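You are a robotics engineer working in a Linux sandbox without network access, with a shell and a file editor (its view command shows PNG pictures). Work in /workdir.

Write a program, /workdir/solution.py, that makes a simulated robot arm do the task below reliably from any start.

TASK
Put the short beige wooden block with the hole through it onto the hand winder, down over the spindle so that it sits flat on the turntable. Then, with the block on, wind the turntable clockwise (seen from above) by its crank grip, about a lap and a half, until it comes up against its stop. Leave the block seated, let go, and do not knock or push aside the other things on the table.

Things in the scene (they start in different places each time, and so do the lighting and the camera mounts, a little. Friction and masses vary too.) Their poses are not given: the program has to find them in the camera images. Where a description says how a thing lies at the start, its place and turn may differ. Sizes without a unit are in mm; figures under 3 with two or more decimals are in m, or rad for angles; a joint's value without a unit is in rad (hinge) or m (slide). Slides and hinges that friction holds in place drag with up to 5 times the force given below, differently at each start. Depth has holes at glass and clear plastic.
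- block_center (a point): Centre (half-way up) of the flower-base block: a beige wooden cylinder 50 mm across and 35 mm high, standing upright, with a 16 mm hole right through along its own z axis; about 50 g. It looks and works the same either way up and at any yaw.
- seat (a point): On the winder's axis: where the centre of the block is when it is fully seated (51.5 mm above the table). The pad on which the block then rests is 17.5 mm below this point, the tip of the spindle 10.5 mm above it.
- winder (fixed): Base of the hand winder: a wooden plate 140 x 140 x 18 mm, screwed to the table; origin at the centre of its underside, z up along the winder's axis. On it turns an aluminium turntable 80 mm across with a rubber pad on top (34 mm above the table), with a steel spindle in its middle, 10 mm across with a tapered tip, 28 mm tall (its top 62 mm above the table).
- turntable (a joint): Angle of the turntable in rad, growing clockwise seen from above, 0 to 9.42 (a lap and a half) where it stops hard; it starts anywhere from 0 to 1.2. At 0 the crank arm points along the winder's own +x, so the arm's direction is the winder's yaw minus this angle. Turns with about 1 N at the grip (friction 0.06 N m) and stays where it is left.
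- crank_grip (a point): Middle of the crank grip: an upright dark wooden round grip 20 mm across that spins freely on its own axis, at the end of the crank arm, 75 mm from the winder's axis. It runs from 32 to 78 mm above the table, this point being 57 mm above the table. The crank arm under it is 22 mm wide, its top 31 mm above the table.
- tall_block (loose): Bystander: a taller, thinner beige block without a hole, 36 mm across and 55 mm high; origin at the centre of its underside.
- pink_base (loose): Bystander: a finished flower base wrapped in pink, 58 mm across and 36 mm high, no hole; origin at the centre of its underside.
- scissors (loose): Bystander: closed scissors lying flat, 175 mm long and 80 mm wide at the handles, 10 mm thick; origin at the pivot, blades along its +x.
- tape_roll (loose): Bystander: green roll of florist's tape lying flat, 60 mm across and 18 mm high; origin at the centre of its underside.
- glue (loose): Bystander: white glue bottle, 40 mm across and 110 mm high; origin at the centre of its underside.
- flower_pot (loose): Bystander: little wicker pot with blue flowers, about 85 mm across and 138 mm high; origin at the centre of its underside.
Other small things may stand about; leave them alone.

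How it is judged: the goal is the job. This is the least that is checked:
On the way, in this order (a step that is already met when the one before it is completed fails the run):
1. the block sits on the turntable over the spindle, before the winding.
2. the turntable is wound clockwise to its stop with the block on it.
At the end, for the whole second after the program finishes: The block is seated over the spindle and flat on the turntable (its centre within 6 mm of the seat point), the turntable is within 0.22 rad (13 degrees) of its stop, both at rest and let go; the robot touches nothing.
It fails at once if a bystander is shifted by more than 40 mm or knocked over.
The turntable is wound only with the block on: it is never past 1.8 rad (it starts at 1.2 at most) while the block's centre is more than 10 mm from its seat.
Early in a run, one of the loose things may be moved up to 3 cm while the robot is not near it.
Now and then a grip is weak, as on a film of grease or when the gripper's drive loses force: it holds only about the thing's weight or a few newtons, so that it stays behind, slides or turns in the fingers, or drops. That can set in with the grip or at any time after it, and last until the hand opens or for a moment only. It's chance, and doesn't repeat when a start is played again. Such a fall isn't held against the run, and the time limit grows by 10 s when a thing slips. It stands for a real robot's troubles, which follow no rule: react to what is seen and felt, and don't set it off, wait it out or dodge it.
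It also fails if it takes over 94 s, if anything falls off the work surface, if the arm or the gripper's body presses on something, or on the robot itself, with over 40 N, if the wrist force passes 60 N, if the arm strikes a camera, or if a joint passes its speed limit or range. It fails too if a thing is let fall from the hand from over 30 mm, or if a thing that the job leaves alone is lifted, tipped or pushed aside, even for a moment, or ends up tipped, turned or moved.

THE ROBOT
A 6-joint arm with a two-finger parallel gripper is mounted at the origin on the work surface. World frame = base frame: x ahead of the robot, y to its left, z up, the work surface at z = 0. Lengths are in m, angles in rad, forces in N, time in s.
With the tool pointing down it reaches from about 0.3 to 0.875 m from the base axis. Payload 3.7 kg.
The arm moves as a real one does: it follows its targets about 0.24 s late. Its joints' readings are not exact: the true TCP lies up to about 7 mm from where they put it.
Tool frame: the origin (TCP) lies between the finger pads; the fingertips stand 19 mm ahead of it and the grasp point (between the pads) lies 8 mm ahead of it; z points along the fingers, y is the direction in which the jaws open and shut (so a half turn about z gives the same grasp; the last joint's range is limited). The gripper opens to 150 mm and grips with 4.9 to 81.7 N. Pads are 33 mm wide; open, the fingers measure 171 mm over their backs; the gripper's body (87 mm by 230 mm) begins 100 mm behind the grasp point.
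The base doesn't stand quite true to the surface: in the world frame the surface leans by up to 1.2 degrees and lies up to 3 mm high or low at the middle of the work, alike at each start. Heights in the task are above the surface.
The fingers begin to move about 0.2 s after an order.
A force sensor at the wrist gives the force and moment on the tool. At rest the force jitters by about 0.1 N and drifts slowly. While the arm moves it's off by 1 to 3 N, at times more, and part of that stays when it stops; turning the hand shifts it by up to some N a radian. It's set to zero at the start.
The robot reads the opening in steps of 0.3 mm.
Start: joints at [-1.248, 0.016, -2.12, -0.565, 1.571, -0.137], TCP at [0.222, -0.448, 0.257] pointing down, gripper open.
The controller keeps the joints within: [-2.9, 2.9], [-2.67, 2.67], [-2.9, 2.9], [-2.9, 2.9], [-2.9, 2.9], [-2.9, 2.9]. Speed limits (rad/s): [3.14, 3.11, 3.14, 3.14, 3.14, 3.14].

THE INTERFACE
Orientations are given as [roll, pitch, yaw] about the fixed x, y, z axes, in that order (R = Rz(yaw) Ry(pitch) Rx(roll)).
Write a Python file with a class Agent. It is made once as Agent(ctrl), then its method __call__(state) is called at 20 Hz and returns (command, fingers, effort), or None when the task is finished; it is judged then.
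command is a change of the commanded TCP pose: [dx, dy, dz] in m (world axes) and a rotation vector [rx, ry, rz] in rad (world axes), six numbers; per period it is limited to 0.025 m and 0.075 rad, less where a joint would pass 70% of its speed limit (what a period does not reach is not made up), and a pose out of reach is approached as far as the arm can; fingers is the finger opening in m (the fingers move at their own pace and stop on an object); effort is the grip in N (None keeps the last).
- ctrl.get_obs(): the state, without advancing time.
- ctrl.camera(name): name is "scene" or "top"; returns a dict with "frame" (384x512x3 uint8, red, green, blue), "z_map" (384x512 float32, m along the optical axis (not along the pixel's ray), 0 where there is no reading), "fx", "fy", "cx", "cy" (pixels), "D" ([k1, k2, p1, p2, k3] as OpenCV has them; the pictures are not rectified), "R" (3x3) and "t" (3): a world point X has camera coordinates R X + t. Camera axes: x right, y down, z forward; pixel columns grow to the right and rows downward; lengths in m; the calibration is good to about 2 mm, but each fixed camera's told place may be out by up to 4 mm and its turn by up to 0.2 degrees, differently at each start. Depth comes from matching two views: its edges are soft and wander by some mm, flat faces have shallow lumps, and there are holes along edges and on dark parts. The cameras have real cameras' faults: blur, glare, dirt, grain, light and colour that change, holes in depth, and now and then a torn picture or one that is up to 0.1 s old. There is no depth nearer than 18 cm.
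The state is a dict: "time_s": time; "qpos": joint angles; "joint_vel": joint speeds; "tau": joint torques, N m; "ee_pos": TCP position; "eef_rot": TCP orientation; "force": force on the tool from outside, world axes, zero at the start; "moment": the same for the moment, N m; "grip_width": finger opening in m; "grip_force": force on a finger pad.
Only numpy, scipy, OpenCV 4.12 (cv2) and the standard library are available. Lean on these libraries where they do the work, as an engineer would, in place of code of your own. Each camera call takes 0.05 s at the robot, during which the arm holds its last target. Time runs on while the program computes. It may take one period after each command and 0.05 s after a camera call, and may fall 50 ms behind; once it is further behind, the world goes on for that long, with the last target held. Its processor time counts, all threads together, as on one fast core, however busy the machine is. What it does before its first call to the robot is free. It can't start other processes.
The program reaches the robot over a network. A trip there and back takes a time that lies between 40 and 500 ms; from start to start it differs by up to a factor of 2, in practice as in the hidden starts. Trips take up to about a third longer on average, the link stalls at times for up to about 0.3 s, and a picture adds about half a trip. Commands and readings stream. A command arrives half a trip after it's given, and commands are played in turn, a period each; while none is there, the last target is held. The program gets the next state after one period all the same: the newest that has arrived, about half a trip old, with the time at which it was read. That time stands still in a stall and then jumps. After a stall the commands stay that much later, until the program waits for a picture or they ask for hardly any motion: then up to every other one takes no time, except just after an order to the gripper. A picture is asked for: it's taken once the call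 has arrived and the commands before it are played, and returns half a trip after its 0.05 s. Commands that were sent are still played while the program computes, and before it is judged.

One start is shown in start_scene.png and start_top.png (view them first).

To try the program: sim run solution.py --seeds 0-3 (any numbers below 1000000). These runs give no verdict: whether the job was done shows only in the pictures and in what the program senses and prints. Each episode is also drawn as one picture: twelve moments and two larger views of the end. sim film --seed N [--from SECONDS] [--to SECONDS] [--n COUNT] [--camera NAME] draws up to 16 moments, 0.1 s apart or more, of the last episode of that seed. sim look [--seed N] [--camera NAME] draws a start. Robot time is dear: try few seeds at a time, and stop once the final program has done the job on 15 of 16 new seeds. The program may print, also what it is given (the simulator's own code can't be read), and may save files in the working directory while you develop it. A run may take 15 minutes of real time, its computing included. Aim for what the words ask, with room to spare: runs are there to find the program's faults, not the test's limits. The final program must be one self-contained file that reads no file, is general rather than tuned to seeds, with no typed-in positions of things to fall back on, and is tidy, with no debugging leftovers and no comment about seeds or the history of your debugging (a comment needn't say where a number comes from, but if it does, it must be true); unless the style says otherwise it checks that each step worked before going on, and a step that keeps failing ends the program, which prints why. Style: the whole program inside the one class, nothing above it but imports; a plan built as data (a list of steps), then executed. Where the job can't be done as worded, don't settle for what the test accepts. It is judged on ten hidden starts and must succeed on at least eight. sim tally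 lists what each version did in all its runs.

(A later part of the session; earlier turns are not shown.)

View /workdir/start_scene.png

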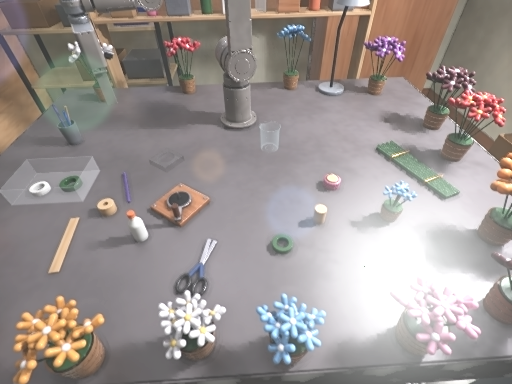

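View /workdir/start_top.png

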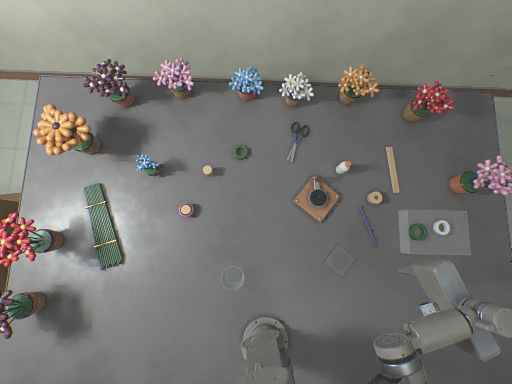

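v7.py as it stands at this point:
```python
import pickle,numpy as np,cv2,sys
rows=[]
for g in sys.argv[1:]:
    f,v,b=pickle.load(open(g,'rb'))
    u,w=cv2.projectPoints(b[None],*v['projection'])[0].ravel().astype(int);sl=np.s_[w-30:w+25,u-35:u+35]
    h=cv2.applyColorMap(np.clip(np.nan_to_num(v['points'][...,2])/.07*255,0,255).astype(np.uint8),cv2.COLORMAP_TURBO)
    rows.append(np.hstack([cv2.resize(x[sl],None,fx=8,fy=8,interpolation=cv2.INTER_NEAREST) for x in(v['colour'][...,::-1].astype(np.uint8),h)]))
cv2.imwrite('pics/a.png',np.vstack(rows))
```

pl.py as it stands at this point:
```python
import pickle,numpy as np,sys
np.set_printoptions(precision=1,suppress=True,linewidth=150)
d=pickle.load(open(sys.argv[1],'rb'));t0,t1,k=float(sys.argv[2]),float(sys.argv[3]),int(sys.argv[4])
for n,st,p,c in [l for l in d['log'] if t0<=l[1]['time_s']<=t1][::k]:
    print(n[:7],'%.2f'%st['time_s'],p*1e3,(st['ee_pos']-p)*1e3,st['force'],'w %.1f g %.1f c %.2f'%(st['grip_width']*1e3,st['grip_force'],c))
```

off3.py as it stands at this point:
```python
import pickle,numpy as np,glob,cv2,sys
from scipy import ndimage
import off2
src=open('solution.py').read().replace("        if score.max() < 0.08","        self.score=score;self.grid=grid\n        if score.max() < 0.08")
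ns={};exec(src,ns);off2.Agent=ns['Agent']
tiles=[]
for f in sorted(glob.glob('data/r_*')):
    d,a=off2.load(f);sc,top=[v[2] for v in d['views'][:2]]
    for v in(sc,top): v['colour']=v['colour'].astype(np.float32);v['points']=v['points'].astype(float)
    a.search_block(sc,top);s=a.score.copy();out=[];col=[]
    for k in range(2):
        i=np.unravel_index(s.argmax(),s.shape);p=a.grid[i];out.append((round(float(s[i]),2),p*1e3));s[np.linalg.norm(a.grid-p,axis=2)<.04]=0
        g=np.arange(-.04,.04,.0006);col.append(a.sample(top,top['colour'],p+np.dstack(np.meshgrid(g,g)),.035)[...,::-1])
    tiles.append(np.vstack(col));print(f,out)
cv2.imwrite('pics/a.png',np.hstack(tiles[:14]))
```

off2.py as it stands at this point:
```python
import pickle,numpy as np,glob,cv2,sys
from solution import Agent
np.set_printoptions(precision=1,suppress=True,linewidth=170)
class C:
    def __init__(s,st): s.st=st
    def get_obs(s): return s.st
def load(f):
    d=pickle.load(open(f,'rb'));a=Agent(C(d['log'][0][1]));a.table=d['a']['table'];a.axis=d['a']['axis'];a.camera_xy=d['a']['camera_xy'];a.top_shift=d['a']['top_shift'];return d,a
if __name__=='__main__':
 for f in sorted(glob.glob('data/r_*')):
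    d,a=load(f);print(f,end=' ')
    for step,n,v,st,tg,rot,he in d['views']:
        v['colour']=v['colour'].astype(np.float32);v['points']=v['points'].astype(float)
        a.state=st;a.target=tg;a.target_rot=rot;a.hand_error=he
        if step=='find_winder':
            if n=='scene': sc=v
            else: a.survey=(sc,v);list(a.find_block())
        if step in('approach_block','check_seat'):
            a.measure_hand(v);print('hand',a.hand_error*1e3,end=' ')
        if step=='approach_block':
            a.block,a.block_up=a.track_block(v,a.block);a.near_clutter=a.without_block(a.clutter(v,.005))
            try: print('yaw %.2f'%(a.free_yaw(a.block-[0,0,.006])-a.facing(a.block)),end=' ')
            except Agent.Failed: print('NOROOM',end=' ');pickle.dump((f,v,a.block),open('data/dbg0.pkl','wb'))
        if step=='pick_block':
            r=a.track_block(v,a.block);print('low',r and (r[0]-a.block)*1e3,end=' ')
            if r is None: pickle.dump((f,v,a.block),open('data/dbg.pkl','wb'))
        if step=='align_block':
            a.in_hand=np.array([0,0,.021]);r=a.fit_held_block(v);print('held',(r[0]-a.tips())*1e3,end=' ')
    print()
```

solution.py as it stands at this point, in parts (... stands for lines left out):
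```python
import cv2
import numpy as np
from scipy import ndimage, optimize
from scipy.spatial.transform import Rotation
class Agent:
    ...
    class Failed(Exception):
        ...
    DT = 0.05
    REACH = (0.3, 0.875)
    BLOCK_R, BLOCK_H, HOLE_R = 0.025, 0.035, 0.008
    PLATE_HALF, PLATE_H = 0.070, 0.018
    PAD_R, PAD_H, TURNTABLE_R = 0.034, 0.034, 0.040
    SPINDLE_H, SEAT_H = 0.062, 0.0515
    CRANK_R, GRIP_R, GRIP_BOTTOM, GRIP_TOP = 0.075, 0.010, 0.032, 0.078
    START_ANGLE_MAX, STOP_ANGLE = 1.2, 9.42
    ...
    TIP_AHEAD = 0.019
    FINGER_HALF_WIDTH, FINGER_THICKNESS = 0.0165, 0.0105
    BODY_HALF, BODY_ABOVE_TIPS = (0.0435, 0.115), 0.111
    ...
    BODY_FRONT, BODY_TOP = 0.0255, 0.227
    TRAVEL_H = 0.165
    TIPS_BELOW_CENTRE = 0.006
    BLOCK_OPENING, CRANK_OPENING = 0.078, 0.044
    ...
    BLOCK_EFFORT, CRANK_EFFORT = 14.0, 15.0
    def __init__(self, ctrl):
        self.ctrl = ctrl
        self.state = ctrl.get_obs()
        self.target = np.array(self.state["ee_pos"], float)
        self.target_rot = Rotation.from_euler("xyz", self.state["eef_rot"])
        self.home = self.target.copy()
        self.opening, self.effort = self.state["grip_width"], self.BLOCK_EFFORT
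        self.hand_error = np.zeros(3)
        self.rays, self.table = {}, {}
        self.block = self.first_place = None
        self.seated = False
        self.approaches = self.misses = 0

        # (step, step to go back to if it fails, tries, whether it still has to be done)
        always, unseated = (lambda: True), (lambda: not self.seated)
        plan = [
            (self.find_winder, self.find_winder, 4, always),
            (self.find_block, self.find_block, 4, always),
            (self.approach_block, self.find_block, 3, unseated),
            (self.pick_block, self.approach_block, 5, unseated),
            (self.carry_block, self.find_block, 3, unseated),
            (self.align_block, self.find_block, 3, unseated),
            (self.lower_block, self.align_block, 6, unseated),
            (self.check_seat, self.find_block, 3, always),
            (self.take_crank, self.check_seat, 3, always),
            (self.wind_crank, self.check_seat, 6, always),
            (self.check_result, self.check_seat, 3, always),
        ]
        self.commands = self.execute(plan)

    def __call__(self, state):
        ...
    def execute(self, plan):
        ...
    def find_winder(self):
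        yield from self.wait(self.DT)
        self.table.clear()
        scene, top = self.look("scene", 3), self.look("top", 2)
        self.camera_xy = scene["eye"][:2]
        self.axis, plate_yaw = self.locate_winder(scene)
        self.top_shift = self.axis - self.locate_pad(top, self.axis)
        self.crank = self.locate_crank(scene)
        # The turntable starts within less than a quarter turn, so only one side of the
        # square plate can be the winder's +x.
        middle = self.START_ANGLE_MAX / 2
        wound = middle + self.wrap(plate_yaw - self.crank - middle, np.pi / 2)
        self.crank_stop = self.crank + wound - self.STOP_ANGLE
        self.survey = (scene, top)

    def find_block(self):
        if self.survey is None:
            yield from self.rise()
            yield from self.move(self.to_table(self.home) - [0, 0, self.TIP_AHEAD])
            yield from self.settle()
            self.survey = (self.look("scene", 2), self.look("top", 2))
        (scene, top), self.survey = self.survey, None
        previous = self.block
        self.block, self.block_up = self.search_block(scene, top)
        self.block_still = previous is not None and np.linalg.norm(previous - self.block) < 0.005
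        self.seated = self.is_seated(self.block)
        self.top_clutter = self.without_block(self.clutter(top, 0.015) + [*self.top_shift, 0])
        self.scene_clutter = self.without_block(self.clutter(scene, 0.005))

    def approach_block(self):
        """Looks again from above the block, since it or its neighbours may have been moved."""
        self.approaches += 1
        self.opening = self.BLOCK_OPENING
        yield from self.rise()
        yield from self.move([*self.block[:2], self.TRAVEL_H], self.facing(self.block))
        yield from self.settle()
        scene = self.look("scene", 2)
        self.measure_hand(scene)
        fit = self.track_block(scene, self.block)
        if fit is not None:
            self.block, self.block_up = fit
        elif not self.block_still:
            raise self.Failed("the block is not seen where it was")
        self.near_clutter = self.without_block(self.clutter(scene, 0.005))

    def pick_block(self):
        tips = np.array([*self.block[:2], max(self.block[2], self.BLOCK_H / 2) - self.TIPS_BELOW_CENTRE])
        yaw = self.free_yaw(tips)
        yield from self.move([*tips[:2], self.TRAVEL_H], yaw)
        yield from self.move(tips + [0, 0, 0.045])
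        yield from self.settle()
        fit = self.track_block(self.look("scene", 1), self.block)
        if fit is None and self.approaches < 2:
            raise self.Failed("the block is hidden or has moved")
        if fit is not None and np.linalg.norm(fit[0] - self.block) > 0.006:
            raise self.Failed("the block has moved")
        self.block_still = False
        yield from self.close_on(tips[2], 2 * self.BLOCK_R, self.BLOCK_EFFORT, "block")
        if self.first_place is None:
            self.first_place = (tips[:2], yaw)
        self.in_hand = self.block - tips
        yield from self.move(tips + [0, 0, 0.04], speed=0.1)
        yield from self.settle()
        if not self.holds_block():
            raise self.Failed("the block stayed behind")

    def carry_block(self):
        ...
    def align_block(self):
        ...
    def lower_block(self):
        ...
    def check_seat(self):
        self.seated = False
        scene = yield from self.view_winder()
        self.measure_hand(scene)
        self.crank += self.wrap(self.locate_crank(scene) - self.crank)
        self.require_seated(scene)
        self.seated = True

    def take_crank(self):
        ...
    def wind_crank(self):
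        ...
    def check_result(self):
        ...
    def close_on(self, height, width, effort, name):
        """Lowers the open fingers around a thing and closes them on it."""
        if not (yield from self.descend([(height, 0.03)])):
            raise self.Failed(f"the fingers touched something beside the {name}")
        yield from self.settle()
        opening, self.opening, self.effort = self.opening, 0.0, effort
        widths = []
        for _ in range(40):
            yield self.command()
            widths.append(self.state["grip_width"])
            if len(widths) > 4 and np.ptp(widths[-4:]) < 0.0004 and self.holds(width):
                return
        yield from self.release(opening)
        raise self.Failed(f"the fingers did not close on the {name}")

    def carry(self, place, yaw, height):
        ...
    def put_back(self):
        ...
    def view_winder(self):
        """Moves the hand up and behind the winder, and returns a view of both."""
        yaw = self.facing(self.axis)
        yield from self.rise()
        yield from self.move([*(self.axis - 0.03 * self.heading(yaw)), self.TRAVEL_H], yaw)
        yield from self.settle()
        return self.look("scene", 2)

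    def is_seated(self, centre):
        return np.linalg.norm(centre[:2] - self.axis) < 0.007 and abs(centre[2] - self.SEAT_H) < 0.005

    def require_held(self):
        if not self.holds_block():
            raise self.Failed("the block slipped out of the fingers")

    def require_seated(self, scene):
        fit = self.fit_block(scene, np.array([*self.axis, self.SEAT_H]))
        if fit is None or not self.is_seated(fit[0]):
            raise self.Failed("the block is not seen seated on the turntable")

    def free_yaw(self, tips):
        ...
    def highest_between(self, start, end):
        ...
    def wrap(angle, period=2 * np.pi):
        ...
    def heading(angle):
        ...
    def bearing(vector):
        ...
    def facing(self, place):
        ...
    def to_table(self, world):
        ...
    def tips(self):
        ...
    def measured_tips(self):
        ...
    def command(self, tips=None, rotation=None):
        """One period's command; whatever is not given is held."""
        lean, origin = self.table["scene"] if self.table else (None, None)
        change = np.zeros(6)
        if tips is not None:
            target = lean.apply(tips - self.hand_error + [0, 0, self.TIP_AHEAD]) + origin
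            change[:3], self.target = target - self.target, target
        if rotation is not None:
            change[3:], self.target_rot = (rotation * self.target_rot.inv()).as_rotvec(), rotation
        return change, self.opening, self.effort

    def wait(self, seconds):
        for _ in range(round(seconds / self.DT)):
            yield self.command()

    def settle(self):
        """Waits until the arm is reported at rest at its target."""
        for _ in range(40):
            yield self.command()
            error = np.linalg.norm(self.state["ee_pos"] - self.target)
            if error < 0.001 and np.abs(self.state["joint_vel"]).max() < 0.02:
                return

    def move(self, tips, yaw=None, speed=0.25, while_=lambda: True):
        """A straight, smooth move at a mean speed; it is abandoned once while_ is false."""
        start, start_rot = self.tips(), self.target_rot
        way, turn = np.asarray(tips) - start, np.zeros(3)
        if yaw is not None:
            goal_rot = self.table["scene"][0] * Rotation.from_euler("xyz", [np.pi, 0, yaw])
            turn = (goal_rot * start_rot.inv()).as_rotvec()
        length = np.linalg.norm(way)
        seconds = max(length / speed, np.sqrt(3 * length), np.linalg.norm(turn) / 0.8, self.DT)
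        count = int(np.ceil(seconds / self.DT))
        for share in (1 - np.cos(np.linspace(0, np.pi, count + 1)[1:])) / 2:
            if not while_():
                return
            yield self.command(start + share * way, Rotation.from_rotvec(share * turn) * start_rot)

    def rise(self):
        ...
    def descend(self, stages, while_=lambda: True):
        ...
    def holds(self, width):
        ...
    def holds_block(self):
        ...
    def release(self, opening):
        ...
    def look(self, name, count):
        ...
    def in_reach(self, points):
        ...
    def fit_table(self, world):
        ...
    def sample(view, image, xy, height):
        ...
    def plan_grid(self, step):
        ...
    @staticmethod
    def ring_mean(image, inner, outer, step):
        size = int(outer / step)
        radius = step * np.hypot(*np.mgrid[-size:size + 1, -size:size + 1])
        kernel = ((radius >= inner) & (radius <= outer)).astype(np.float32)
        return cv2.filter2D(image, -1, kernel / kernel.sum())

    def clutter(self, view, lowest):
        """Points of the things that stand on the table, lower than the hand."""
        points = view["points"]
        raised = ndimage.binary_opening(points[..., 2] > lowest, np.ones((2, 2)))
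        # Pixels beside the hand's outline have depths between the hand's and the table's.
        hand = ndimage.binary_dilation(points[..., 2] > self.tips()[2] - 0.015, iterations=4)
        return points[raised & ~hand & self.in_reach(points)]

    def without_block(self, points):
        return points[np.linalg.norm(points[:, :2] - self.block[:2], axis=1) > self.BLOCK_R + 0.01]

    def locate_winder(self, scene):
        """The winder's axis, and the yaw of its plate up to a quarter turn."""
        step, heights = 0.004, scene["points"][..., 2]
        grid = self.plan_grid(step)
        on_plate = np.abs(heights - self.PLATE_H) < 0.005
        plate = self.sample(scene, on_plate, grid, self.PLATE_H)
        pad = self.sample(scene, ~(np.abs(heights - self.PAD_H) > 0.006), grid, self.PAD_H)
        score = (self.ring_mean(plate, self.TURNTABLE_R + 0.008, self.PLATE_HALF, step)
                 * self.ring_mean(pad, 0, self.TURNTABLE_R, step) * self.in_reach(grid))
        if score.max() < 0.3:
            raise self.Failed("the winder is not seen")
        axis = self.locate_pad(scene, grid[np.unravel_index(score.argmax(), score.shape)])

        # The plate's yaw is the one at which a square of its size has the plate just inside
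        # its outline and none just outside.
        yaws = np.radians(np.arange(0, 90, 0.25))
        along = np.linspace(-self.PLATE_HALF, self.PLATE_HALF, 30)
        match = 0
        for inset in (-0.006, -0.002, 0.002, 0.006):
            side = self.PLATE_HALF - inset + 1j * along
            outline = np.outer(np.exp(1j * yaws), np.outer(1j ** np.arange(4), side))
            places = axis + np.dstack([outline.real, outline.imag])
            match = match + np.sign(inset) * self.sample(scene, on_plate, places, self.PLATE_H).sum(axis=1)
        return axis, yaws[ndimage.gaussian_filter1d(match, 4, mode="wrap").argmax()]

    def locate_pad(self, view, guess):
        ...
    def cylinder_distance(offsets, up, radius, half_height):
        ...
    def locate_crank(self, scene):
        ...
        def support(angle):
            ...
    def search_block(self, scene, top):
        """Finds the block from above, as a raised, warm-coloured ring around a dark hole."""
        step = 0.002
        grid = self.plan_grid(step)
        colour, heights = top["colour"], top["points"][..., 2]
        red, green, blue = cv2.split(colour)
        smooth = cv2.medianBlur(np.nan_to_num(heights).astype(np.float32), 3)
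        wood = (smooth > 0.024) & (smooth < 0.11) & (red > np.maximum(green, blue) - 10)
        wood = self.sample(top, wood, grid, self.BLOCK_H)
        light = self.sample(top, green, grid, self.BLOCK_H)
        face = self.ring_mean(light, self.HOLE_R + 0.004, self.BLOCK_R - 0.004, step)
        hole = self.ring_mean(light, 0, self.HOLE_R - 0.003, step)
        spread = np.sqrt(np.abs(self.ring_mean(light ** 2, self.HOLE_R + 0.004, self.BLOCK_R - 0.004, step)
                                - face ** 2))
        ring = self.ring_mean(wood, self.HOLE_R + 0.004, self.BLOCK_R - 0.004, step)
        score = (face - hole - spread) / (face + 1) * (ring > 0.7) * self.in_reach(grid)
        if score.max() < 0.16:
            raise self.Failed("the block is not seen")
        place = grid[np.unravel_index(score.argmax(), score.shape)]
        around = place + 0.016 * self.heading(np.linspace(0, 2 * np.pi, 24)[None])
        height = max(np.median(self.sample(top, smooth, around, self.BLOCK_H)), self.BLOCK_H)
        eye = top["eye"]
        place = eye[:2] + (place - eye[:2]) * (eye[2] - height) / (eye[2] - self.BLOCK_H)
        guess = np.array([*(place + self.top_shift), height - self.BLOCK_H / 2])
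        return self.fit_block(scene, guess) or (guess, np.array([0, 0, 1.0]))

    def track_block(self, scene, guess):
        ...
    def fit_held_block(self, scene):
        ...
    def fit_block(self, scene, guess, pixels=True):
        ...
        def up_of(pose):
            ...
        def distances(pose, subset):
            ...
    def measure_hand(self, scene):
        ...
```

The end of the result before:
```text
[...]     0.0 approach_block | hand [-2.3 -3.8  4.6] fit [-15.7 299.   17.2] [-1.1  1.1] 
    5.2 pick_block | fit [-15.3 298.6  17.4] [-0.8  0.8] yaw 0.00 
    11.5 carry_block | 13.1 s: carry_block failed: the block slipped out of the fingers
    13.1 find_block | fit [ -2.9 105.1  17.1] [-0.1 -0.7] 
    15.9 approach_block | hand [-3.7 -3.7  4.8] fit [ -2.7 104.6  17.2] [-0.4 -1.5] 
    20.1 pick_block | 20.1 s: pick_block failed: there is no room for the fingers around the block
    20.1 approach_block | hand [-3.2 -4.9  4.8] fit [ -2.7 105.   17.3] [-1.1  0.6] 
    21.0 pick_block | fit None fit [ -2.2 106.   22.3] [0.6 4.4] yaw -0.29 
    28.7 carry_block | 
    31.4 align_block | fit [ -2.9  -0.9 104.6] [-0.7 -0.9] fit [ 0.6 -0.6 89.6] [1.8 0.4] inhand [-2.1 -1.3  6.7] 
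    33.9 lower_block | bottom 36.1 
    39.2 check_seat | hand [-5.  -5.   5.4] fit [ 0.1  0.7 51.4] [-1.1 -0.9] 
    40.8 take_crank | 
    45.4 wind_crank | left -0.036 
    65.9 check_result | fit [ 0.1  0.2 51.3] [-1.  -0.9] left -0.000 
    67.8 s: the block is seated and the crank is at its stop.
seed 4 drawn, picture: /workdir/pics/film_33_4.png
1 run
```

```bash
cd /workdir; cat > off4.py <<'E'
import pickle,numpy as np,off2
d,a=off2.load('data/f_537_-139.pkl')
k=0
for step,n,v,st,tg,rot,he in d['views']:
    if st['time_s']>19 and step in('approach_block','pick_block'):
        pickle.dump((0,v,np.array([*a.axis+[0,.09],.02])),open(f'data/dbg{k}.pkl','wb'));k+=1
E
python3 off4.py; python3 v7.py data/dbg0.pkl data/dbg2.pkl; python3 pl.py data/f_537_-139.pkl 24 29 4
```

View /workdir/pics/a.png

```text
pick_bl 24.01 [535.8 -29.3  70.1] [ 0.5 -1.  34.9] [-0.5  1.2 -0.5] w 78.1 g 0.0 c -2.35
pick_bl 24.21 [535.8 -29.3  70.1] [-1.  -0.5  6.3] [-0.1  0.3 -1.1] w 78.1 g 0.0 c -2.35
pick_bl 24.41 [535.8 -29.3  70.1] [ 0.4 -0.4  2.3] [-0.1  0.2 -0.1] w 78.1 g 0.0 c -2.35
pick_bl 24.61 [535.8 -29.3  70.1] [ 0.4 -0.3  1.3] [-0.2  0.4 -0.2] w 78.1 g 0.0 c -2.35
pick_bl 25.07 [535.9 -29.3  65.6] [ 0.  -0.2  4.8] [-0.2  0.1 -0.2] w 78.1 g 0.0 c -2.35
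pick_bl 25.27 [536.  -29.2  59.6] [ 0.  -0.3 10.5] [ 0.1  0.4 -0.1] w 78.1 g 0.0 c -2.35
pick_bl 25.47 [536.1 -29.2  53.6] [-0.1 -0.3 12.5] [-0.5 -0.1 -0.6] w 78.1 g 0.0 c -2.35
pick_bl 25.67 [536.1 -29.1  47.6] [-0.2 -0.2 12.7] [ 0.1 -0.1 -0.4] w 78.1 g 0.0 c -2.35
pick_bl 25.87 [536.2 -29.1  41.6] [-0.2 -0.2 12.9] [-0.1 -0.2 -0.3] w 78.1 g 0.0 c -2.35
pick_bl 26.07 [536.3 -29.1  35.6] [-0.2 -0.2 12.9] [ 0.1  0.2 -0.5] w 78.1 g 0.0 c -2.35
pick_bl 26.27 [536.4 -29.   29.6] [-0.1 -0.2 13. ] [-0.2 -0.2 -0.1] w 78.1 g 0.0 c -2.35
pick_bl 26.47 [536.5 -29.   25.1] [-0.1 -0.2 11.5] [-0.7  0.2  0.1] w 78.1 g 0.0 c -2.35
pick_bl 26.67 [536.5 -29.   25.1] [-0.  -0.2  5.5] [ 0.2  0.5 -0.4] w 78.1 g 0.0 c -2.35
pick_bl 26.87 [536.5 -29.   25.1] [-0.2 -0.1  1.2] [-0.2  0.4 -0.2] w 78.1 g 0.0 c -2.35
pick_bl 27.07 [536.5 -29.   25.1] [ 0.1 -0.2  0.6] [-0.3  0.3  0. ] w 78.1 g 0.0 c -2.35
pick_bl 27.27 [536.5 -29.   25.1] [ 0.1 -0.2  0.4] [-0.1  0.3  0.1] w 78.1 g 0.0 c -2.35
pick_bl 27.47 [536.5 -29.   25.1] [ 0.1 -0.2  0.3] [-0.2  0.1  0. ] w 57.5 g 0.0 c -2.35
pick_bl 27.67 [536.5 -29.   26.6] [ 0.1 -0.2 -1.2] [-0.1  0.3  0.4] w 50.1 g 14.0 c -2.35
pick_bl 27.87 [536.1 -29.2  52.8] [  0.5   0.  -27.4] [-0.2  0.2  0.6] w 50.1 g 14.0 c -2.35
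pick_bl 28.07 [535.9 -29.2  65.1] [ -0.4   0.3 -37. ] [-0.8  1.  -1.7] w 50.1 g 14.0 c -2.35
pick_bl 28.27 [535.9 -29.2  65.1] [ -0.2   0.3 -15.9] [0.1 0.1 0.1] w 50.1 g 14.0 c -2.35
pick_bl 28.47 [535.9 -29.2  65.1] [ 0.4  0.1 -2.7] [-0.3  0.3  0.1] w 50.1 g 14.0 c -2.35
pick_bl 28.67 [535.9 -29.2  65.1] [-0.3  0.3 -1.1] [-0.4 -0.3 -0.2] w 50.1 g 14.0 c -2.35
carry_b 28.87 [535.5 -29.4  90.5] [  0.2   0.3 -25.8] [-0.1  0.1 -0.4] w 50.1 g 14.0 c -2.35
```

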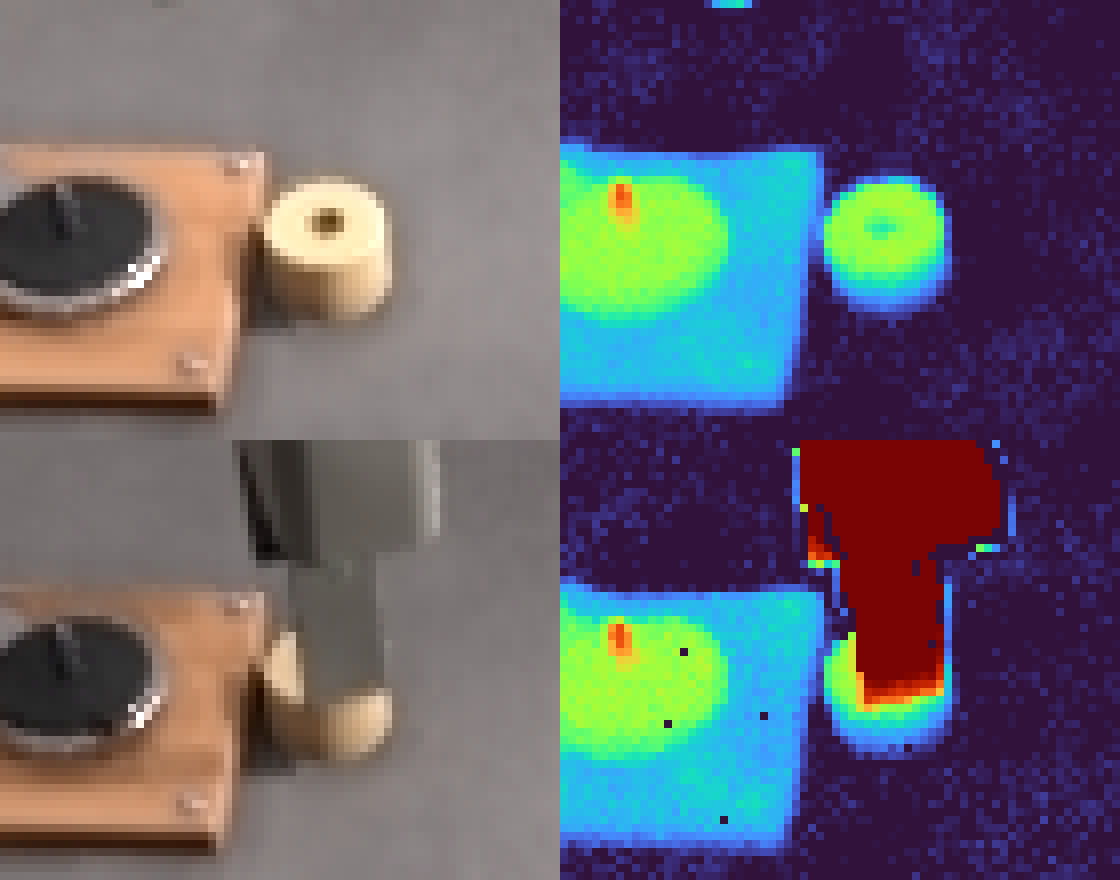

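```bash
cd /workdir; python3 - <<'E'
s=open('solution.py').read()
def rep(a,b):
    global s
    assert s.count(a)==1,a
    s=s.replace(a,b)
def between(a,b,new):
    global s
    i=s.index(a);j=s.index(b,i) if b else len(s)
    s=s[:i]+new+s[j:]
between("    def clutter(","    def locate_winder",'''    def clutter(self, view, lowest, shift=(0, 0)):
        """Points of the things other than the block that stand on the table, lower than the hand."""
        points = view["points"] + [*shift, 0]
        raised = ndimage.binary_opening(points[..., 2] > lowest, np.ones((2, 2)))
        hand = points[..., 2] > self.tips()[2] - 0.015
        block = raised & (np.linalg.norm(points[..., :2] - self.block[:2], axis=2) < self.BLOCK_R + 0.003)
        # Pixels along an outline have depths between the thing's and the table's.
        skip = ndimage.binary_dilation(hand, iterations=4) | ndimage.binary_dilation(block, iterations=2)
        return points[raised & ~skip & self.in_reach(points)]

    def glassware(self, top):
        """Points that stand in for clear things, which show only as large holes in the depth."""
        holes = ndimage.binary_opening(np.isnan(top["points"][..., 2]), np.ones((7, 7)))
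        grid = self.plan_grid(0.005)
        places = grid[self.sample(top, holes, grid, self.GLASS_H / 2) > 0.5] + self.top_shift
        return np.c_[places, np.full(len(places), self.GLASS_H)]

''')
rep("self.without_block(self.clutter(top, 0.015) + [*self.top_shift, 0])","np.vstack([self.clutter(top, 0.015, self.top_shift), self.glassware(top)])")
s=s.replace("self.without_block(self.clutter(scene, 0.005))","self.clutter(scene, 0.005)")
rep("np.linalg.norm(fit[0] - self.block) > 0.006","np.linalg.norm(fit[0][:2] - self.block[:2]) > 0.006")
rep('''9.42
''','''9.42
    GLASS_H = 0.1  # assumed, since depth does not show it
''')
rep('''            yield self.command(start + share * way, Rotation.from_rotvec(share * turn) * start_rot)
''','''            point = start + share * way
            point[:2] *= max(1, inner / np.linalg.norm(point[:2]))
            yield self.command(point, Rotation.from_rotvec(share * turn) * start_rot)
''')
rep('''        count = int(np.ceil''','''        inner = min(self.REACH[0] + 0.04, np.linalg.norm(start[:2]), np.linalg.norm(tips[:2]))
        count = int(np.ceil''')
rep('"""A straight, smooth move at a mean speed; it is abandoned once while_ is false."""','"""A smooth move, straight but for skirting the base; it is abandoned once while_ is false."""')
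rep('''        lean, origin = self.table["scene"] if self.table else (None, None)
        change = np.zeros(6)
        if tips is not None:
''','''        change = np.zeros(6)
        if tips is not None:
            lean, origin = self.table["scene"]
''')
between("    def wait(","    def settle","")
rep("        yield from self.wait(self.DT)\n","        yield self.command()\n")
rep('''        self.block = self.first_place = None
''','''        # Filled in by the steps. Crank angles are directions in the table frame, not wrapped.
        self.survey = self.camera_xy = self.top_shift = None
        self.axis = self.crank = self.crank_stop = self.rest_force = None
        self.block = self.block_up = self.in_hand = self.first_place = None
        self.top_clutter = self.scene_clutter = self.near_clutter = None
''')
rep('''        self.seated = False
        self.approaches''','''        self.seated = self.block_still = False
        self.approaches''')
open('solution.py','w').write(s)
E
sed -i 's/a.without_block(a.clutter(v,.005))/a.clutter(v,.005)/' off2.py; cat >> off2.py <<'E'
    g=a.top_clutter[a.top_clutter[:,2]==.1];g=g[(abs(g[:,1])<.45)&(g[:,0]>.1)&(g[:,0]<.85)];print('   glass',len(g),g.min(0)*1e3,g.max(0)*1e3)
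E
sed -i "s#data/r_\*#data/[rf]_*#; s#else: a.survey=(sc,v);list(a.find_block())#else: a.survey=(sc,v);list(a.find_block())\n        if step=='find_block':\n            if n=='scene': sc=v\n            else: a.survey=(sc,v);list(a.find_block())#" off2.py; python3 off2.py | cut -c1-230
```

```bash
cd /workdir; sed -n 1,310p solution.py
```

```text
data/f_451_-185.pkl hand [ 0.7 -1.9  0.1] yaw -0.09 low [ 0.4 -0.5 -0.4] held [-3.5  0.6  4. ] held [-3.8  0.2  4.5] hand [-3.  -0.8 -1.1] 
Traceback (most recent call last):
  File "/workdir/off2.py", line 33, in <module>
    g=a.top_clutter[a.top_clutter[:,2]==.1];g=g[(abs(g[:,1])<.45)&(g[:,0]>.1)&(g[:,0]<.85)];print('   glass',len(g),g.min(0)*1e3,g.max(0)*1e3)
                                                                                                                    ~~~~~^^^
ValueError: zero-size array to reduction operation minimum which has no identity
```

```text
import cv2
import numpy as np
from scipy import ndimage, optimize
from scipy.spatial.transform import Rotation


class Agent:
    """Seats the holed block on the hand winder and winds the crank to its stop.

    Positions are in the table frame: z is the height above the table as the scene camera
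    sees it. The hand is measured in that camera too, so that the errors of the camera's
    pose and of the arm's joints drop out. Steps are generators that yield one command per
    period, and raise Failed when their check does not pass.
    """

    class Failed(Exception):
        """A step did not work; the message says why."""

    DT = 0.05
    REACH = (0.3, 0.875)

    BLOCK_R, BLOCK_H, HOLE_R = 0.025, 0.035, 0.008
    PLATE_HALF, PLATE_H = 0.070, 0.018
    PAD_R, PAD_H, TURNTABLE_R = 0.034, 0.034, 0.040
    SPINDLE_H, SEAT_H = 0.062, 0.0515
    CRANK_R, GRIP_R, GRIP_BOTTOM, GRIP_TOP = 0.075, 0.010, 0.032, 0.078
    START_ANGLE_MAX, STOP_ANGLE = 1.2, 9.42
    GLASS_H = 0.1  # assumed, since depth does not show it

    # The hand, whose place is given throughout by the point between the fingertips.
    TIP_AHEAD = 0.019
    FINGER_HALF_WIDTH, FINGER_THICKNESS = 0.0165, 0.0105
    BODY_HALF, BODY_ABOVE_TIPS = (0.0435, 0.115), 0.111
    # The body's flat front and top faces, from the fingertips, as measured with the scene camera.
    BODY_FRONT, BODY_TOP = 0.0255, 0.227

    TRAVEL_H = 0.165
    TIPS_BELOW_CENTRE = 0.006
    BLOCK_OPENING, CRANK_OPENING = 0.078, 0.044
    # Light grips: the thing slides in the fingers before the stiff arm can press hard.
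    BLOCK_EFFORT, CRANK_EFFORT = 14.0, 15.0

    def __init__(self, ctrl):
        self.ctrl = ctrl
        self.state = ctrl.get_obs()
        self.target = np.array(self.state["ee_pos"], float)
        self.target_rot = Rotation.from_euler("xyz", self.state["eef_rot"])
        self.home = self.target.copy()
        self.opening, self.effort = self.state["grip_width"], self.BLOCK_EFFORT
        self.hand_error = np.zeros(3)
        self.rays, self.table = {}, {}
        # Filled in by the steps. Crank angles are directions in the table frame, not wrapped.
        self.survey = self.camera_xy = self.top_shift = None
        self.axis = self.crank = self.crank_stop = self.rest_force = None
        self.block = self.block_up = self.in_hand = self.first_place = None
        self.top_clutter = self.scene_clutter = self.near_clutter = None
        self.seated = self.block_still = False
        self.approaches = self.misses = 0

        # (step, step to go back to if it fails, tries, whether it still has to be done)
        always, unseated = (lambda: True), (lambda: not self.seated)
        plan = [
            (self.find_winder, self.find_winder, 4, always),
            (self.find_block, self.find_block, 4, always),
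            (self.approach_block, self.find_block, 3, unseated),
            (self.pick_block, self.approach_block, 5, unseated),
            (self.carry_block, self.find_block, 3, unseated),
            (self.align_block, self.find_block, 3, unseated),
            (self.lower_block, self.align_block, 6, unseated),
            (self.check_seat, self.find_block, 3, always),
            (self.take_crank, self.check_seat, 3, always),
            (self.wind_crank, self.check_seat, 6, always),
            (self.check_result, self.check_seat, 3, always),
        ]
        self.commands = self.execute(plan)

    def __call__(self, state):
        self.state = state
        return next(self.commands, None)

    def execute(self, plan):
        steps = [row[0] for row in plan]
        failures = [0] * len(plan)
        index = 0
        while index < len(plan):
            step, fallback, tries, needed = plan[index]
            try:
                if needed():
                    yield from step()
                index += 1
            except self.Failed as reason:
                failures[index] += 1
                print(f"{self.state['time_s']:.1f} s: {step.__name__} failed: {reason}")
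                if failures[index] >= tries:
                    print(f"Giving up: {step.__name__} failed {tries} times.")
                    return
                index = steps.index(fallback)
        print(f"{self.state['time_s']:.1f} s: the block is seated and the crank is at its stop.")

    # ---------------------------------------------------------------- steps

    def find_winder(self):
        yield self.command()
        self.table.clear()
        scene, top = self.look("scene", 3), self.look("top", 2)
        self.camera_xy = scene["eye"][:2]
        self.axis, plate_yaw = self.locate_winder(scene)
        self.top_shift = self.axis - self.locate_pad(top, self.axis)
        self.crank = self.locate_crank(scene)
        # The turntable starts within less than a quarter turn, so only one side of the
        # square plate can be the winder's +x.
        middle = self.START_ANGLE_MAX / 2
        wound = middle + self.wrap(plate_yaw - self.crank - middle, np.pi / 2)
        self.crank_stop = self.crank + wound - self.STOP_ANGLE
        self.survey = (scene, top)

    def find_block(self):
        if self.survey is None:
            yield from self.rise()
            yield from self.move(self.to_table(self.home) - [0, 0, self.TIP_AHEAD])
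            yield from self.settle()
            self.survey = (self.look("scene", 2), self.look("top", 2))
        (scene, top), self.survey = self.survey, None
        previous = self.block
        self.block, self.block_up = self.search_block(scene, top)
        self.block_still = previous is not None and np.linalg.norm(previous - self.block) < 0.005
        self.seated = self.is_seated(self.block)
        self.top_clutter = np.vstack([self.clutter(top, 0.015, self.top_shift), self.glassware(top)])
        self.scene_clutter = self.clutter(scene, 0.005)

    def approach_block(self):
        """Looks again from above the block, since it or its neighbours may have been moved."""
        self.approaches += 1
        self.opening = self.BLOCK_OPENING
        yield from self.rise()
        yield from self.move([*self.block[:2], self.TRAVEL_H], self.facing(self.block))
        yield from self.settle()
        scene = self.look("scene", 2)
        self.measure_hand(scene)
        fit = self.track_block(scene, self.block)
        if fit is not None:
            self.block, self.block_up = fit
        elif not self.block_still:
            raise self.Failed("the block is not seen where it was")
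        self.near_clutter = self.clutter(scene, 0.005)

    def pick_block(self):
        tips = np.array([*self.block[:2], max(self.block[2], self.BLOCK_H / 2) - self.TIPS_BELOW_CENTRE])
        yaw = self.free_yaw(tips)
        yield from self.move([*tips[:2], self.TRAVEL_H], yaw)
        yield from self.move(tips + [0, 0, 0.045])
        yield from self.settle()
        fit = self.track_block(self.look("scene", 1), self.block)
        if fit is None and self.approaches < 2:
            raise self.Failed("the block is hidden or has moved")
        if fit is not None and np.linalg.norm(fit[0][:2] - self.block[:2]) > 0.006:
            raise self.Failed("the block has moved")
        self.block_still = False
        yield from self.close_on(tips[2], 2 * self.BLOCK_R, self.BLOCK_EFFORT, "block")
        if self.first_place is None:
            self.first_place = (tips[:2], yaw)
        self.in_hand = self.block - tips
        yield from self.move(tips + [0, 0, 0.04], speed=0.1)
        yield from self.settle()
        if not self.holds_block():
            raise self.Failed("the block stayed behind")

    def carry_block(self):
        yield from self.carry(self.axis, self.facing(self.axis), self.SPINDLE_H + 0.036)

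    def align_block(self):
        """Brings the hole over the spindle, going by where the camera sees the held block."""
        for _ in range(4):
            yield from self.settle()
            self.require_held()
            fit = self.fit_held_block(self.look("scene", 2))
            if fit is None:
                continue
            centre, self.block_up = fit
            self.in_hand = centre - self.tips()
            if self.block_up[2] < np.cos(0.15):
                yield from self.put_back()
                raise self.Failed("the block is askew in the fingers")
            mouth = centre - self.block_up * self.BLOCK_H / 2
            error = [*self.axis, self.SPINDLE_H + 0.010] - mouth
            yield from self.move(self.tips() + error, speed=0.05)
            if np.linalg.norm(error[:2]) < 0.002:
                return
        yield from self.put_back()
        raise self.Failed("the held block could not be lined up with the spindle")

    def lower_block(self):
        """Slides the block down the spindle, slowly where it may touch: at the tip and the pad."""
        if self.misses > 1:
            shift = 0.004 * self.heading(2.4 * self.misses)
            yield from self.move(self.tips() + [*shift, 0], speed=0.05)
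        yield from self.settle()
        below_tips = self.BLOCK_H / 2 - self.in_hand[2]
        stages = [(self.SPINDLE_H + 0.003, 0.02), (self.SPINDLE_H - 0.009, 0.005),
                  (self.PAD_H + 0.003, 0.015), (self.PAD_H - 0.005, 0.004)]
        yield from self.descend([(height + below_tips, speed) for height, speed in stages], self.holds_block)
        if self.holds_block() and self.tips()[2] - below_tips > self.PAD_H + 0.012:
            self.misses += 1
            yield from self.move([*self.tips()[:2], self.SPINDLE_H + 0.010 + below_tips], speed=0.05)
            raise self.Failed("the block caught on the spindle")
        yield from self.release(self.BLOCK_OPENING)

    def check_seat(self):
        self.seated = False
        scene = yield from self.view_winder()
        self.measure_hand(scene)
        self.crank += self.wrap(self.locate_crank(scene) - self.crank)
        self.require_seated(scene)
        self.seated = True

    def take_crank(self):
        grip = self.axis + self.CRANK_R * self.heading(self.crank)
        self.opening = self.CRANK_OPENING
        yield from self.move([*grip, self.GRIP_TOP + 0.03])
        yield from self.move([*grip, self.GRIP_TOP + 0.008])
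        yield from self.settle()
        self.rest_force = self.state["force"]
        yield from self.close_on(self.GRIP_BOTTOM + 0.013, 2 * self.GRIP_R, self.CRANK_EFFORT, "crank grip")

    def wind_crank(self):
        """Follows the crank's circle, moving its centre to give way to forces across the path."""
        centre = self.tips() - [*(self.CRANK_R * self.heading(self.crank)), 0]
        angle, rate, drags, trouble = self.crank, 0.0, [], None
        while True:
            self.crank = angle + self.wrap(self.bearing(self.measured_tips() - centre) - angle)
            outward = self.heading(self.crank)
            force = self.state["force"] - self.rest_force
            radial = force[:2] @ outward
            drag = force[:2] @ self.heading(self.crank + np.pi / 2)
            left = self.crank - self.crank_stop
            usual_drag = np.median(drags[-60:]) if drags else 5.0
            if left < 0.2 and drag > usual_drag + 6.0:
                break
            if not self.holds(2 * self.GRIP_R):
                trouble = "the crank grip slipped out of the fingers"
            elif np.linalg.norm(force) > 35.0:
                trouble = "the crank binds"
            elif left < -0.15:
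                trouble = "no stop was felt"
            if trouble:
                break
            if left > 0.25 and rate > 0.2:
                drags.append(drag)
            centre += 0.00012 * self.DT * np.array([*(2 * radial * outward), force[2]])
            rate = min(rate + 0.5 * self.DT, np.clip(1.2 * (angle - self.crank_stop - 0.05), 0.06, 0.55))
            angle -= rate * self.DT
            yield self.command(centre + [*(self.CRANK_R * self.heading(angle)), 0])
        self.opening = self.CRANK_OPENING
        ease = 0.0 if trouble else 0.001
        yield self.command(self.measured_tips() + [*(ease * self.heading(self.crank + np.pi / 2)), 0])
        yield from self.release(self.CRANK_OPENING)
        if trouble:
            raise self.Failed(trouble)

    def check_result(self):
        scene = yield from self.view_winder()
        self.crank += self.wrap(self.locate_crank(scene) - self.crank)
        if abs(self.crank - self.crank_stop) > 0.1:
            raise self.Failed(f"the crank is {self.crank - self.crank_stop:.2f} rad from its stop")
        self.require_seated(scene)

    # ---------------------------------------------------------------- parts of steps

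    def close_on(self, height, width, effort, name):
        """Lowers the open fingers around a thing and closes them on it."""
        if not (yield from self.descend([(height, 0.03)])):
            raise self.Failed(f"the fingers touched something beside the {name}")
        yield from self.settle()
        opening, self.opening, self.effort = self.opening, 0.0, effort
        widths = []
        for _ in range(40):
            yield self.command()
            widths.append(self.state["grip_width"])
            if len(widths) > 4 and np.ptp(widths[-4:]) < 0.0004 and self.holds(width):
                return
        yield from self.release(opening)
        raise self.Failed(f"the fingers did not close on the {name}")

    def carry(self, place, yaw, height):
        """Takes the held block over everything on the way, and down to a height at a place."""
        start = self.tips()
        clear = max(self.highest_between(start[:2], place), self.GRIP_TOP) + 0.035
        yield from self.move([*start[:2], clear], while_=self.holds_block)
        yield from self.move([*place, clear], yaw, while_=self.holds_block)
        yield from self.move([*place, height], while_=self.holds_block)
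        self.require_held()

    def put_back(self):
        """Sets the held block down where it first stood, so that it falls flat if it is askew."""
        upright = self.block_up[2]
        below_centre = self.BLOCK_H / 2 * abs(upright) + self.BLOCK_R * np.sqrt(1 - upright ** 2)
        height = max(below_centre - self.in_hand[2], 0.008)
        yield from self.carry(*self.first_place, height + 0.015)
        yield from self.settle()
        yield from self.descend([(height, 0.01)], self.holds_block)
        yield from self.release(self.BLOCK_OPENING)

    def view_winder(self):
        """Moves the hand up and behind the winder, and returns a view of both."""
        yaw = self.facing(self.axis)
        yield from self.rise()
        yield from self.move([*(self.axis - 0.03 * self.heading(yaw)), self.TRAVEL_H], yaw)
        yield from self.settle()
        return self.look("scene", 2)
```

```bash
cd /workdir; cat > off5.py <<'E'
import pickle,numpy as np,glob,cv2,off2
ims=[]
for f in sorted(glob.glob('data/r_*'))[:6]:
    d,a=off2.load(f);top=d['views'][1][2];im=top['colour'][...,::-1].copy();im[np.isnan(top['points'][...,2])]=(0,0,255);ims.append(im)
cv2.imwrite('pics/a.png',np.vstack([np.hstack(ims[:3]),np.hstack(ims[3:])]))
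E
python3 off5.py
```

View /workdir/pics/a.png

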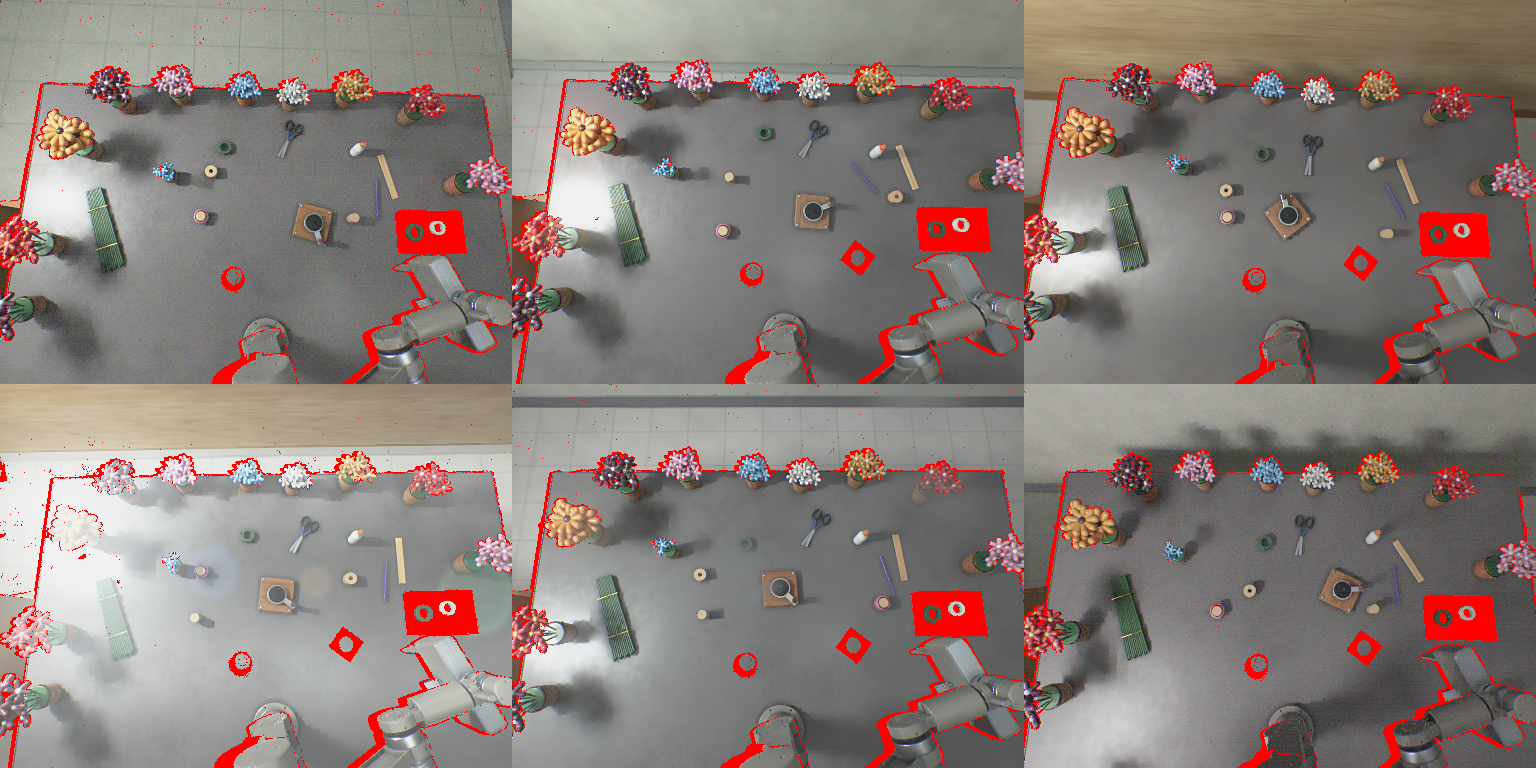

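```bash
cd /workdir; python3 - <<'E'
s=open('solution.py').read()
def rep(a,b):
    global s
    assert s.count(a)==1,a
    s=s.replace(a,b)
rep("np.ones((7, 7))","np.ones((2, 2))")
rep("which show only as large holes","which show only as holes")
rep('''+ self.top_shift
        return np.c_''','''+ self.top_shift
        places = places[np.linalg.norm(places - self.block[:2], axis=1) > self.BLOCK_R + 0.015]
        return np.c_''')
rep("np.nan_to_num(heights)","np.nan_to_num(heights, nan=self.BLOCK_H)")
rep('''        previous = self.block
        self.block, self.block_up = self.search_block(scene, top)
        self.block_still = previous is not None and np.linalg.norm(previous - self.block) < 0.005
        self.seated = self.is_seated(self.block)
''','''        self.seated = self.sees_seated(scene)
        if self.seated:
            return
        if self.crank - self.crank_stop < self.STOP_ANGLE - self.START_ANGLE_MAX - 0.4:
            raise self.Failed("the turntable is wound, but the block is not seen on it")
        previous = self.block
        self.block, self.block_up = self.search_block(scene, top)
        self.block_still = previous is not None and np.linalg.norm(previous - self.block) < 0.005
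''')
rep('''    def is_seated(self, centre):
        return np.linalg.norm(centre[:2] - self.axis) < 0.007 and abs(centre[2] - self.SEAT_H) < 0.005
''','''    def sees_seated(self, scene):
        seat = np.array([*self.axis, self.SEAT_H])
        fit = self.fit_block(scene, seat)
        return fit is not None and np.linalg.norm(fit[0][:2] - seat[:2]) < 0.007 and abs(fit[0][2] - seat[2]) < 0.004
''')
rep('''        fit = self.fit_block(scene, np.array([*self.axis, self.SEAT_H]))
        if fit is None or not self.is_seated(fit[0]):
''','''        if not self.sees_seated(scene):
''')
rep('''        self.seated = False
        scene = yield''','''        scene = yield''')
rep('''        self.require_seated(scene)
        self.seated = True
''','''        self.require_seated(scene)
''')
rep('''        yield from self.close_on(self.GRIP_BOTTOM + 0.013,''','''        # Held by its upper part, so that the fingertips pass over the block-sized things around.
        yield from self.close_on(self.GRIP_TOP - 0.020,''')
rep('''def take_crank(self):
''','''def take_crank(self):
''')
open('solution.py','w').write(s)
E
sed -i 's/a.axis=d/a.crank=a.crank_stop=0;a.crank=9;a.axis=d/' off2.py; python3 off2.py | cut -c1-230; sed -i 's/0\.08/0.16/g' off3.py; python3 off3.py 2>/dev/null
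```

```text
data/f_451_-185.pkl hand [ 0.7 -1.9  0.1] yaw -0.09 low [ 0.4 -0.5 -0.4] held [-3.5  0.6  4. ] held [-3.8  0.2  4.5] hand [-3.  -0.8 -1.1] 
   glass 128 [190.7  88.7 100. ] [275.7 178.7 100. ]
data/f_537_-139.pkl hand [-2.3 -3.8  4.6] yaw 0.00 low [ 0.4 -0.4  0.1] hand [-3.7 -3.7  4.8] yaw 1.40 hand [-3.2 -4.9  4.8] yaw 1.40 low [0.5 1.1 5. ] held [-2.9 -0.9  6.6] held [-2.1 -1.3  6.7] hand [-5.  -5.   5.4] 
   glass 396 [ 185.2 -343.8  100. ] [360.2 176.2 100. ]
data/f_544_63.pkl hand [ 3.3 -1.7 -2.1] yaw 0.00 low [-1.1 -0.1  0.6] held [-3.5 -2.2  6.8] hand [ 3.5 -1.7 -2.3] yaw 0.00 low [0.3 0.7 0.2] held [-2.8 -1.6  5.3] held [-2.8 -2.7  4.6] hand [ 0.4 -3.  -1.2] 
   glass 418 [ 186.2 -337.4  100. ] [366.2 177.6 100. ]
data/f_626_10.pkl hand [ 2.  -1.   0.2] yaw 0.00 low [ 0.6  0.8 -0. ] hand [ 2.1 -0.3 -0.3] yaw 0.00 low [ 1.1 -1.   0.4] held [-2.  -3.2  7.2] held [-2.7 -3.   7.1] held [-2.3 -3.4  6. ] held [-2.1 -3.9  6.7] hand [-1.2 -3.1  1.2
   glass 415 [ 186.7 -337.6  100. ] [361.7 172.4 100. ]
data/r_452_-185.pkl hand [ 0.7 -1.7  0.1] yaw -0.09 held [-3.1  1.6  6.8] held [-3.4  1.1  6.9] hand [-3.2 -0.2 -1.4] 
   glass 128 [192.   88.8 100. ] [277.  178.8 100. ]
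data/r_482_-107.pkl hand [-0.6 -3.4  1.2] yaw 0.00 held [2.7 0.6 8.4] held [ 2.  -0.2  8.3] hand [-0.4 -3.3  0.2] 
   glass 411 [ 190.1 -343.4  100. ] [365.1 171.6 100. ]
data/r_484_4.pkl hand [ 4.5 -4.8 -0.8] yaw 0.00 low [-0.4  0.9  0. ] held [-3.4  0.1  8.4] held [-3.6 -0.1  8.1] hand [ 2.7 -4.  -0.8] 
   glass 422 [ 193.9 -343.   100. ] [368.9 172.  100. ]
data/r_501_-17.pkl hand [-0.1 -4.7  2.4] NOROOM low [ 0.7 10.7  5. ] hand [-0.7 -5.1  2.6] yaw 0.00 low [-0.8  0.2  0.8] held [ 2.5 -2.2  8.2] held [ 1.9 -2.1  7.8] hand [ 0.2 -5.7  2. ] 
   glass 402 [ 188.7 -341.7  100. ] [363.7 168.3 100. ]
data/r_524_-4.pkl hand [ 3.  -5.3  7.6] yaw -0.09 held [-2.5  0.8  7. ] held [-3.   0.8  6.8] hand [-0.2 -4.5  7.1] 
   glass 419 [ 190.  -341.8  100. ] [360.  173.2 100. ]
data/r_529_-205.pkl hand [ 0.9 -3.6  1.4] yaw 0.00 held [-1.6 -2.2 10.1] held [-1.7 -2.  10.1] hand [-1.5 -5.4  1.3] 
   glass 426 [ 192.2 -340.9  100. ] [367.2 174.1 100. ]
data/r_538_-138.pkl hand [-2.3 -3.8  4.6] yaw 0.00 held [-0.2 -1.1 10.5] hand [-5.  -5.1  5.2] 
   glass 399 [ 186.4 -343.6  100. ] [361.4 176.4 100. ]
data/r_544_63.pkl hand [ 3.3 -1.8 -2.2] yaw 0.00 low None held [-3.  -1.2  9.1] held [-3.8 -1.6  8.9] hand [ 0.5 -3.  -1.1] 
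   glass 411 [ 191.2 -337.4  100. ] [366.2 177.6 100. ]
data/r_557_9.pkl hand [-3.7 -0.3  3.8] yaw 0.00 low [-13.7  -8.    0.5] hand [-4.3 -0.4  4.2] yaw 0.00 low [-0.2  0.2 -0.6] held [ 2.3 -0.   7.6] held [ 2.2 -0.1  7.7] hand [-2.1 -0.5  4.7] 
   glass 400 [ 185.8 -341.2  100. ] [360.8 178.8 100. ]
data/r_591_-69.pkl hand [ 0.5 -2.1  2.1] yaw 0.00 low [-0.6 -0.8  0.5] held [-2.4  0.4  8.7] held [-1.8 -0.2  8.5] hand [-2.  -2.6  1.8] 
   glass 417 [ 182.5 -338.8  100. ] [362.5 176.2 100. ]
data/r_597_-132.pkl hand [6.  1.  2.7] yaw 0.00 low [-0.4  0.4 -0.1] held [-6.8 -1.   8.6] held [-6.5 -1.5  8.4] hand [1.7 0.2 2.4] 
   glass 426 [ 192.1 -336.8  100. ] [367.1 178.2 100. ]
data/r_603_-134.pkl hand [-0.1 -2.2  0.9] yaw 0.00 low [-0.2 -0.3 -0.3] held [-2.7 -1.4  8.1] held [-2.7 -1.3  7.9] hand [-2.1 -3.4  1. ] 
   glass 417 [ 185.3 -337.6  100. ] [720.3 447.4 100. ]
data/r_625_12.pkl hand [ 5.1 -7.6  1.7] yaw 0.00 held [-1.3  0.3 10.2] hand [ 3.  -7.   2.1] 
   glass 393 [ 192.4 -342.7  100. ] [367.4 172.3 100. ]
data/r_639_-12.pkl hand [ 3.8 -7.1  4. ] yaw 0.00 held [-2.  -0.9  9.8] held [-2.2 -1.7  9.4] hand [ 2.5 -6.3  4.7] 
   glass 131 [193.7  87.5 100. ] [278.7 172.5 100. ]
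data/r_452_-185.pkl [(0.75, array([660., 233.])), (0.01, array([ 368., -701.]))]
data/r_482_-107.pkl [(0.45, array([ 548., -447.])), (0.13, array([ 484., -115.]))]
data/r_484_4.pkl [(0.76, array([572., 255.])), (0.08, array([482.,  -3.]))]
data/r_501_-17.pkl [(0.44, array([ 560., -317.])), (0.04, array([ 92., 869.]))]
data/r_524_-4.pkl [(0.59, array([582., 317.])), (0.06, array([ 308., -327.]))]
data/r_529_-205.pkl [(0.78, array([520., 167.])), (0.08, array([102., 869.]))]
data/r_538_-138.pkl [(0.71, array([508., 173.])), (0.07, array([ 304., -327.]))]
data/r_544_63.pkl [(0.77, array([500., 333.])), (0.14, array([ 748., -325.]))]
data/r_557_9.pkl [(0.55, array([ 484., -297.])), (0.06, array([ 304., -329.]))]
data/r_591_-69.pkl [(0.63, array([522., 193.])), (0.09, array([ 782., -373.]))]
data/r_597_-132.pkl [(0.75, array([534., 287.])), (0.06, array([ 592., -139.]))]
data/r_603_-134.pkl [(0.74, array([540., 189.])), (0.13, array([ 598., -137.]))]
data/r_625_12.pkl [(0.76, array([512., 275.])), (0.04, array([102., 869.]))]
data/r_639_-12.pkl [(0.63, array([672., 235.])), (0.04, array([118., 867.]))]
```

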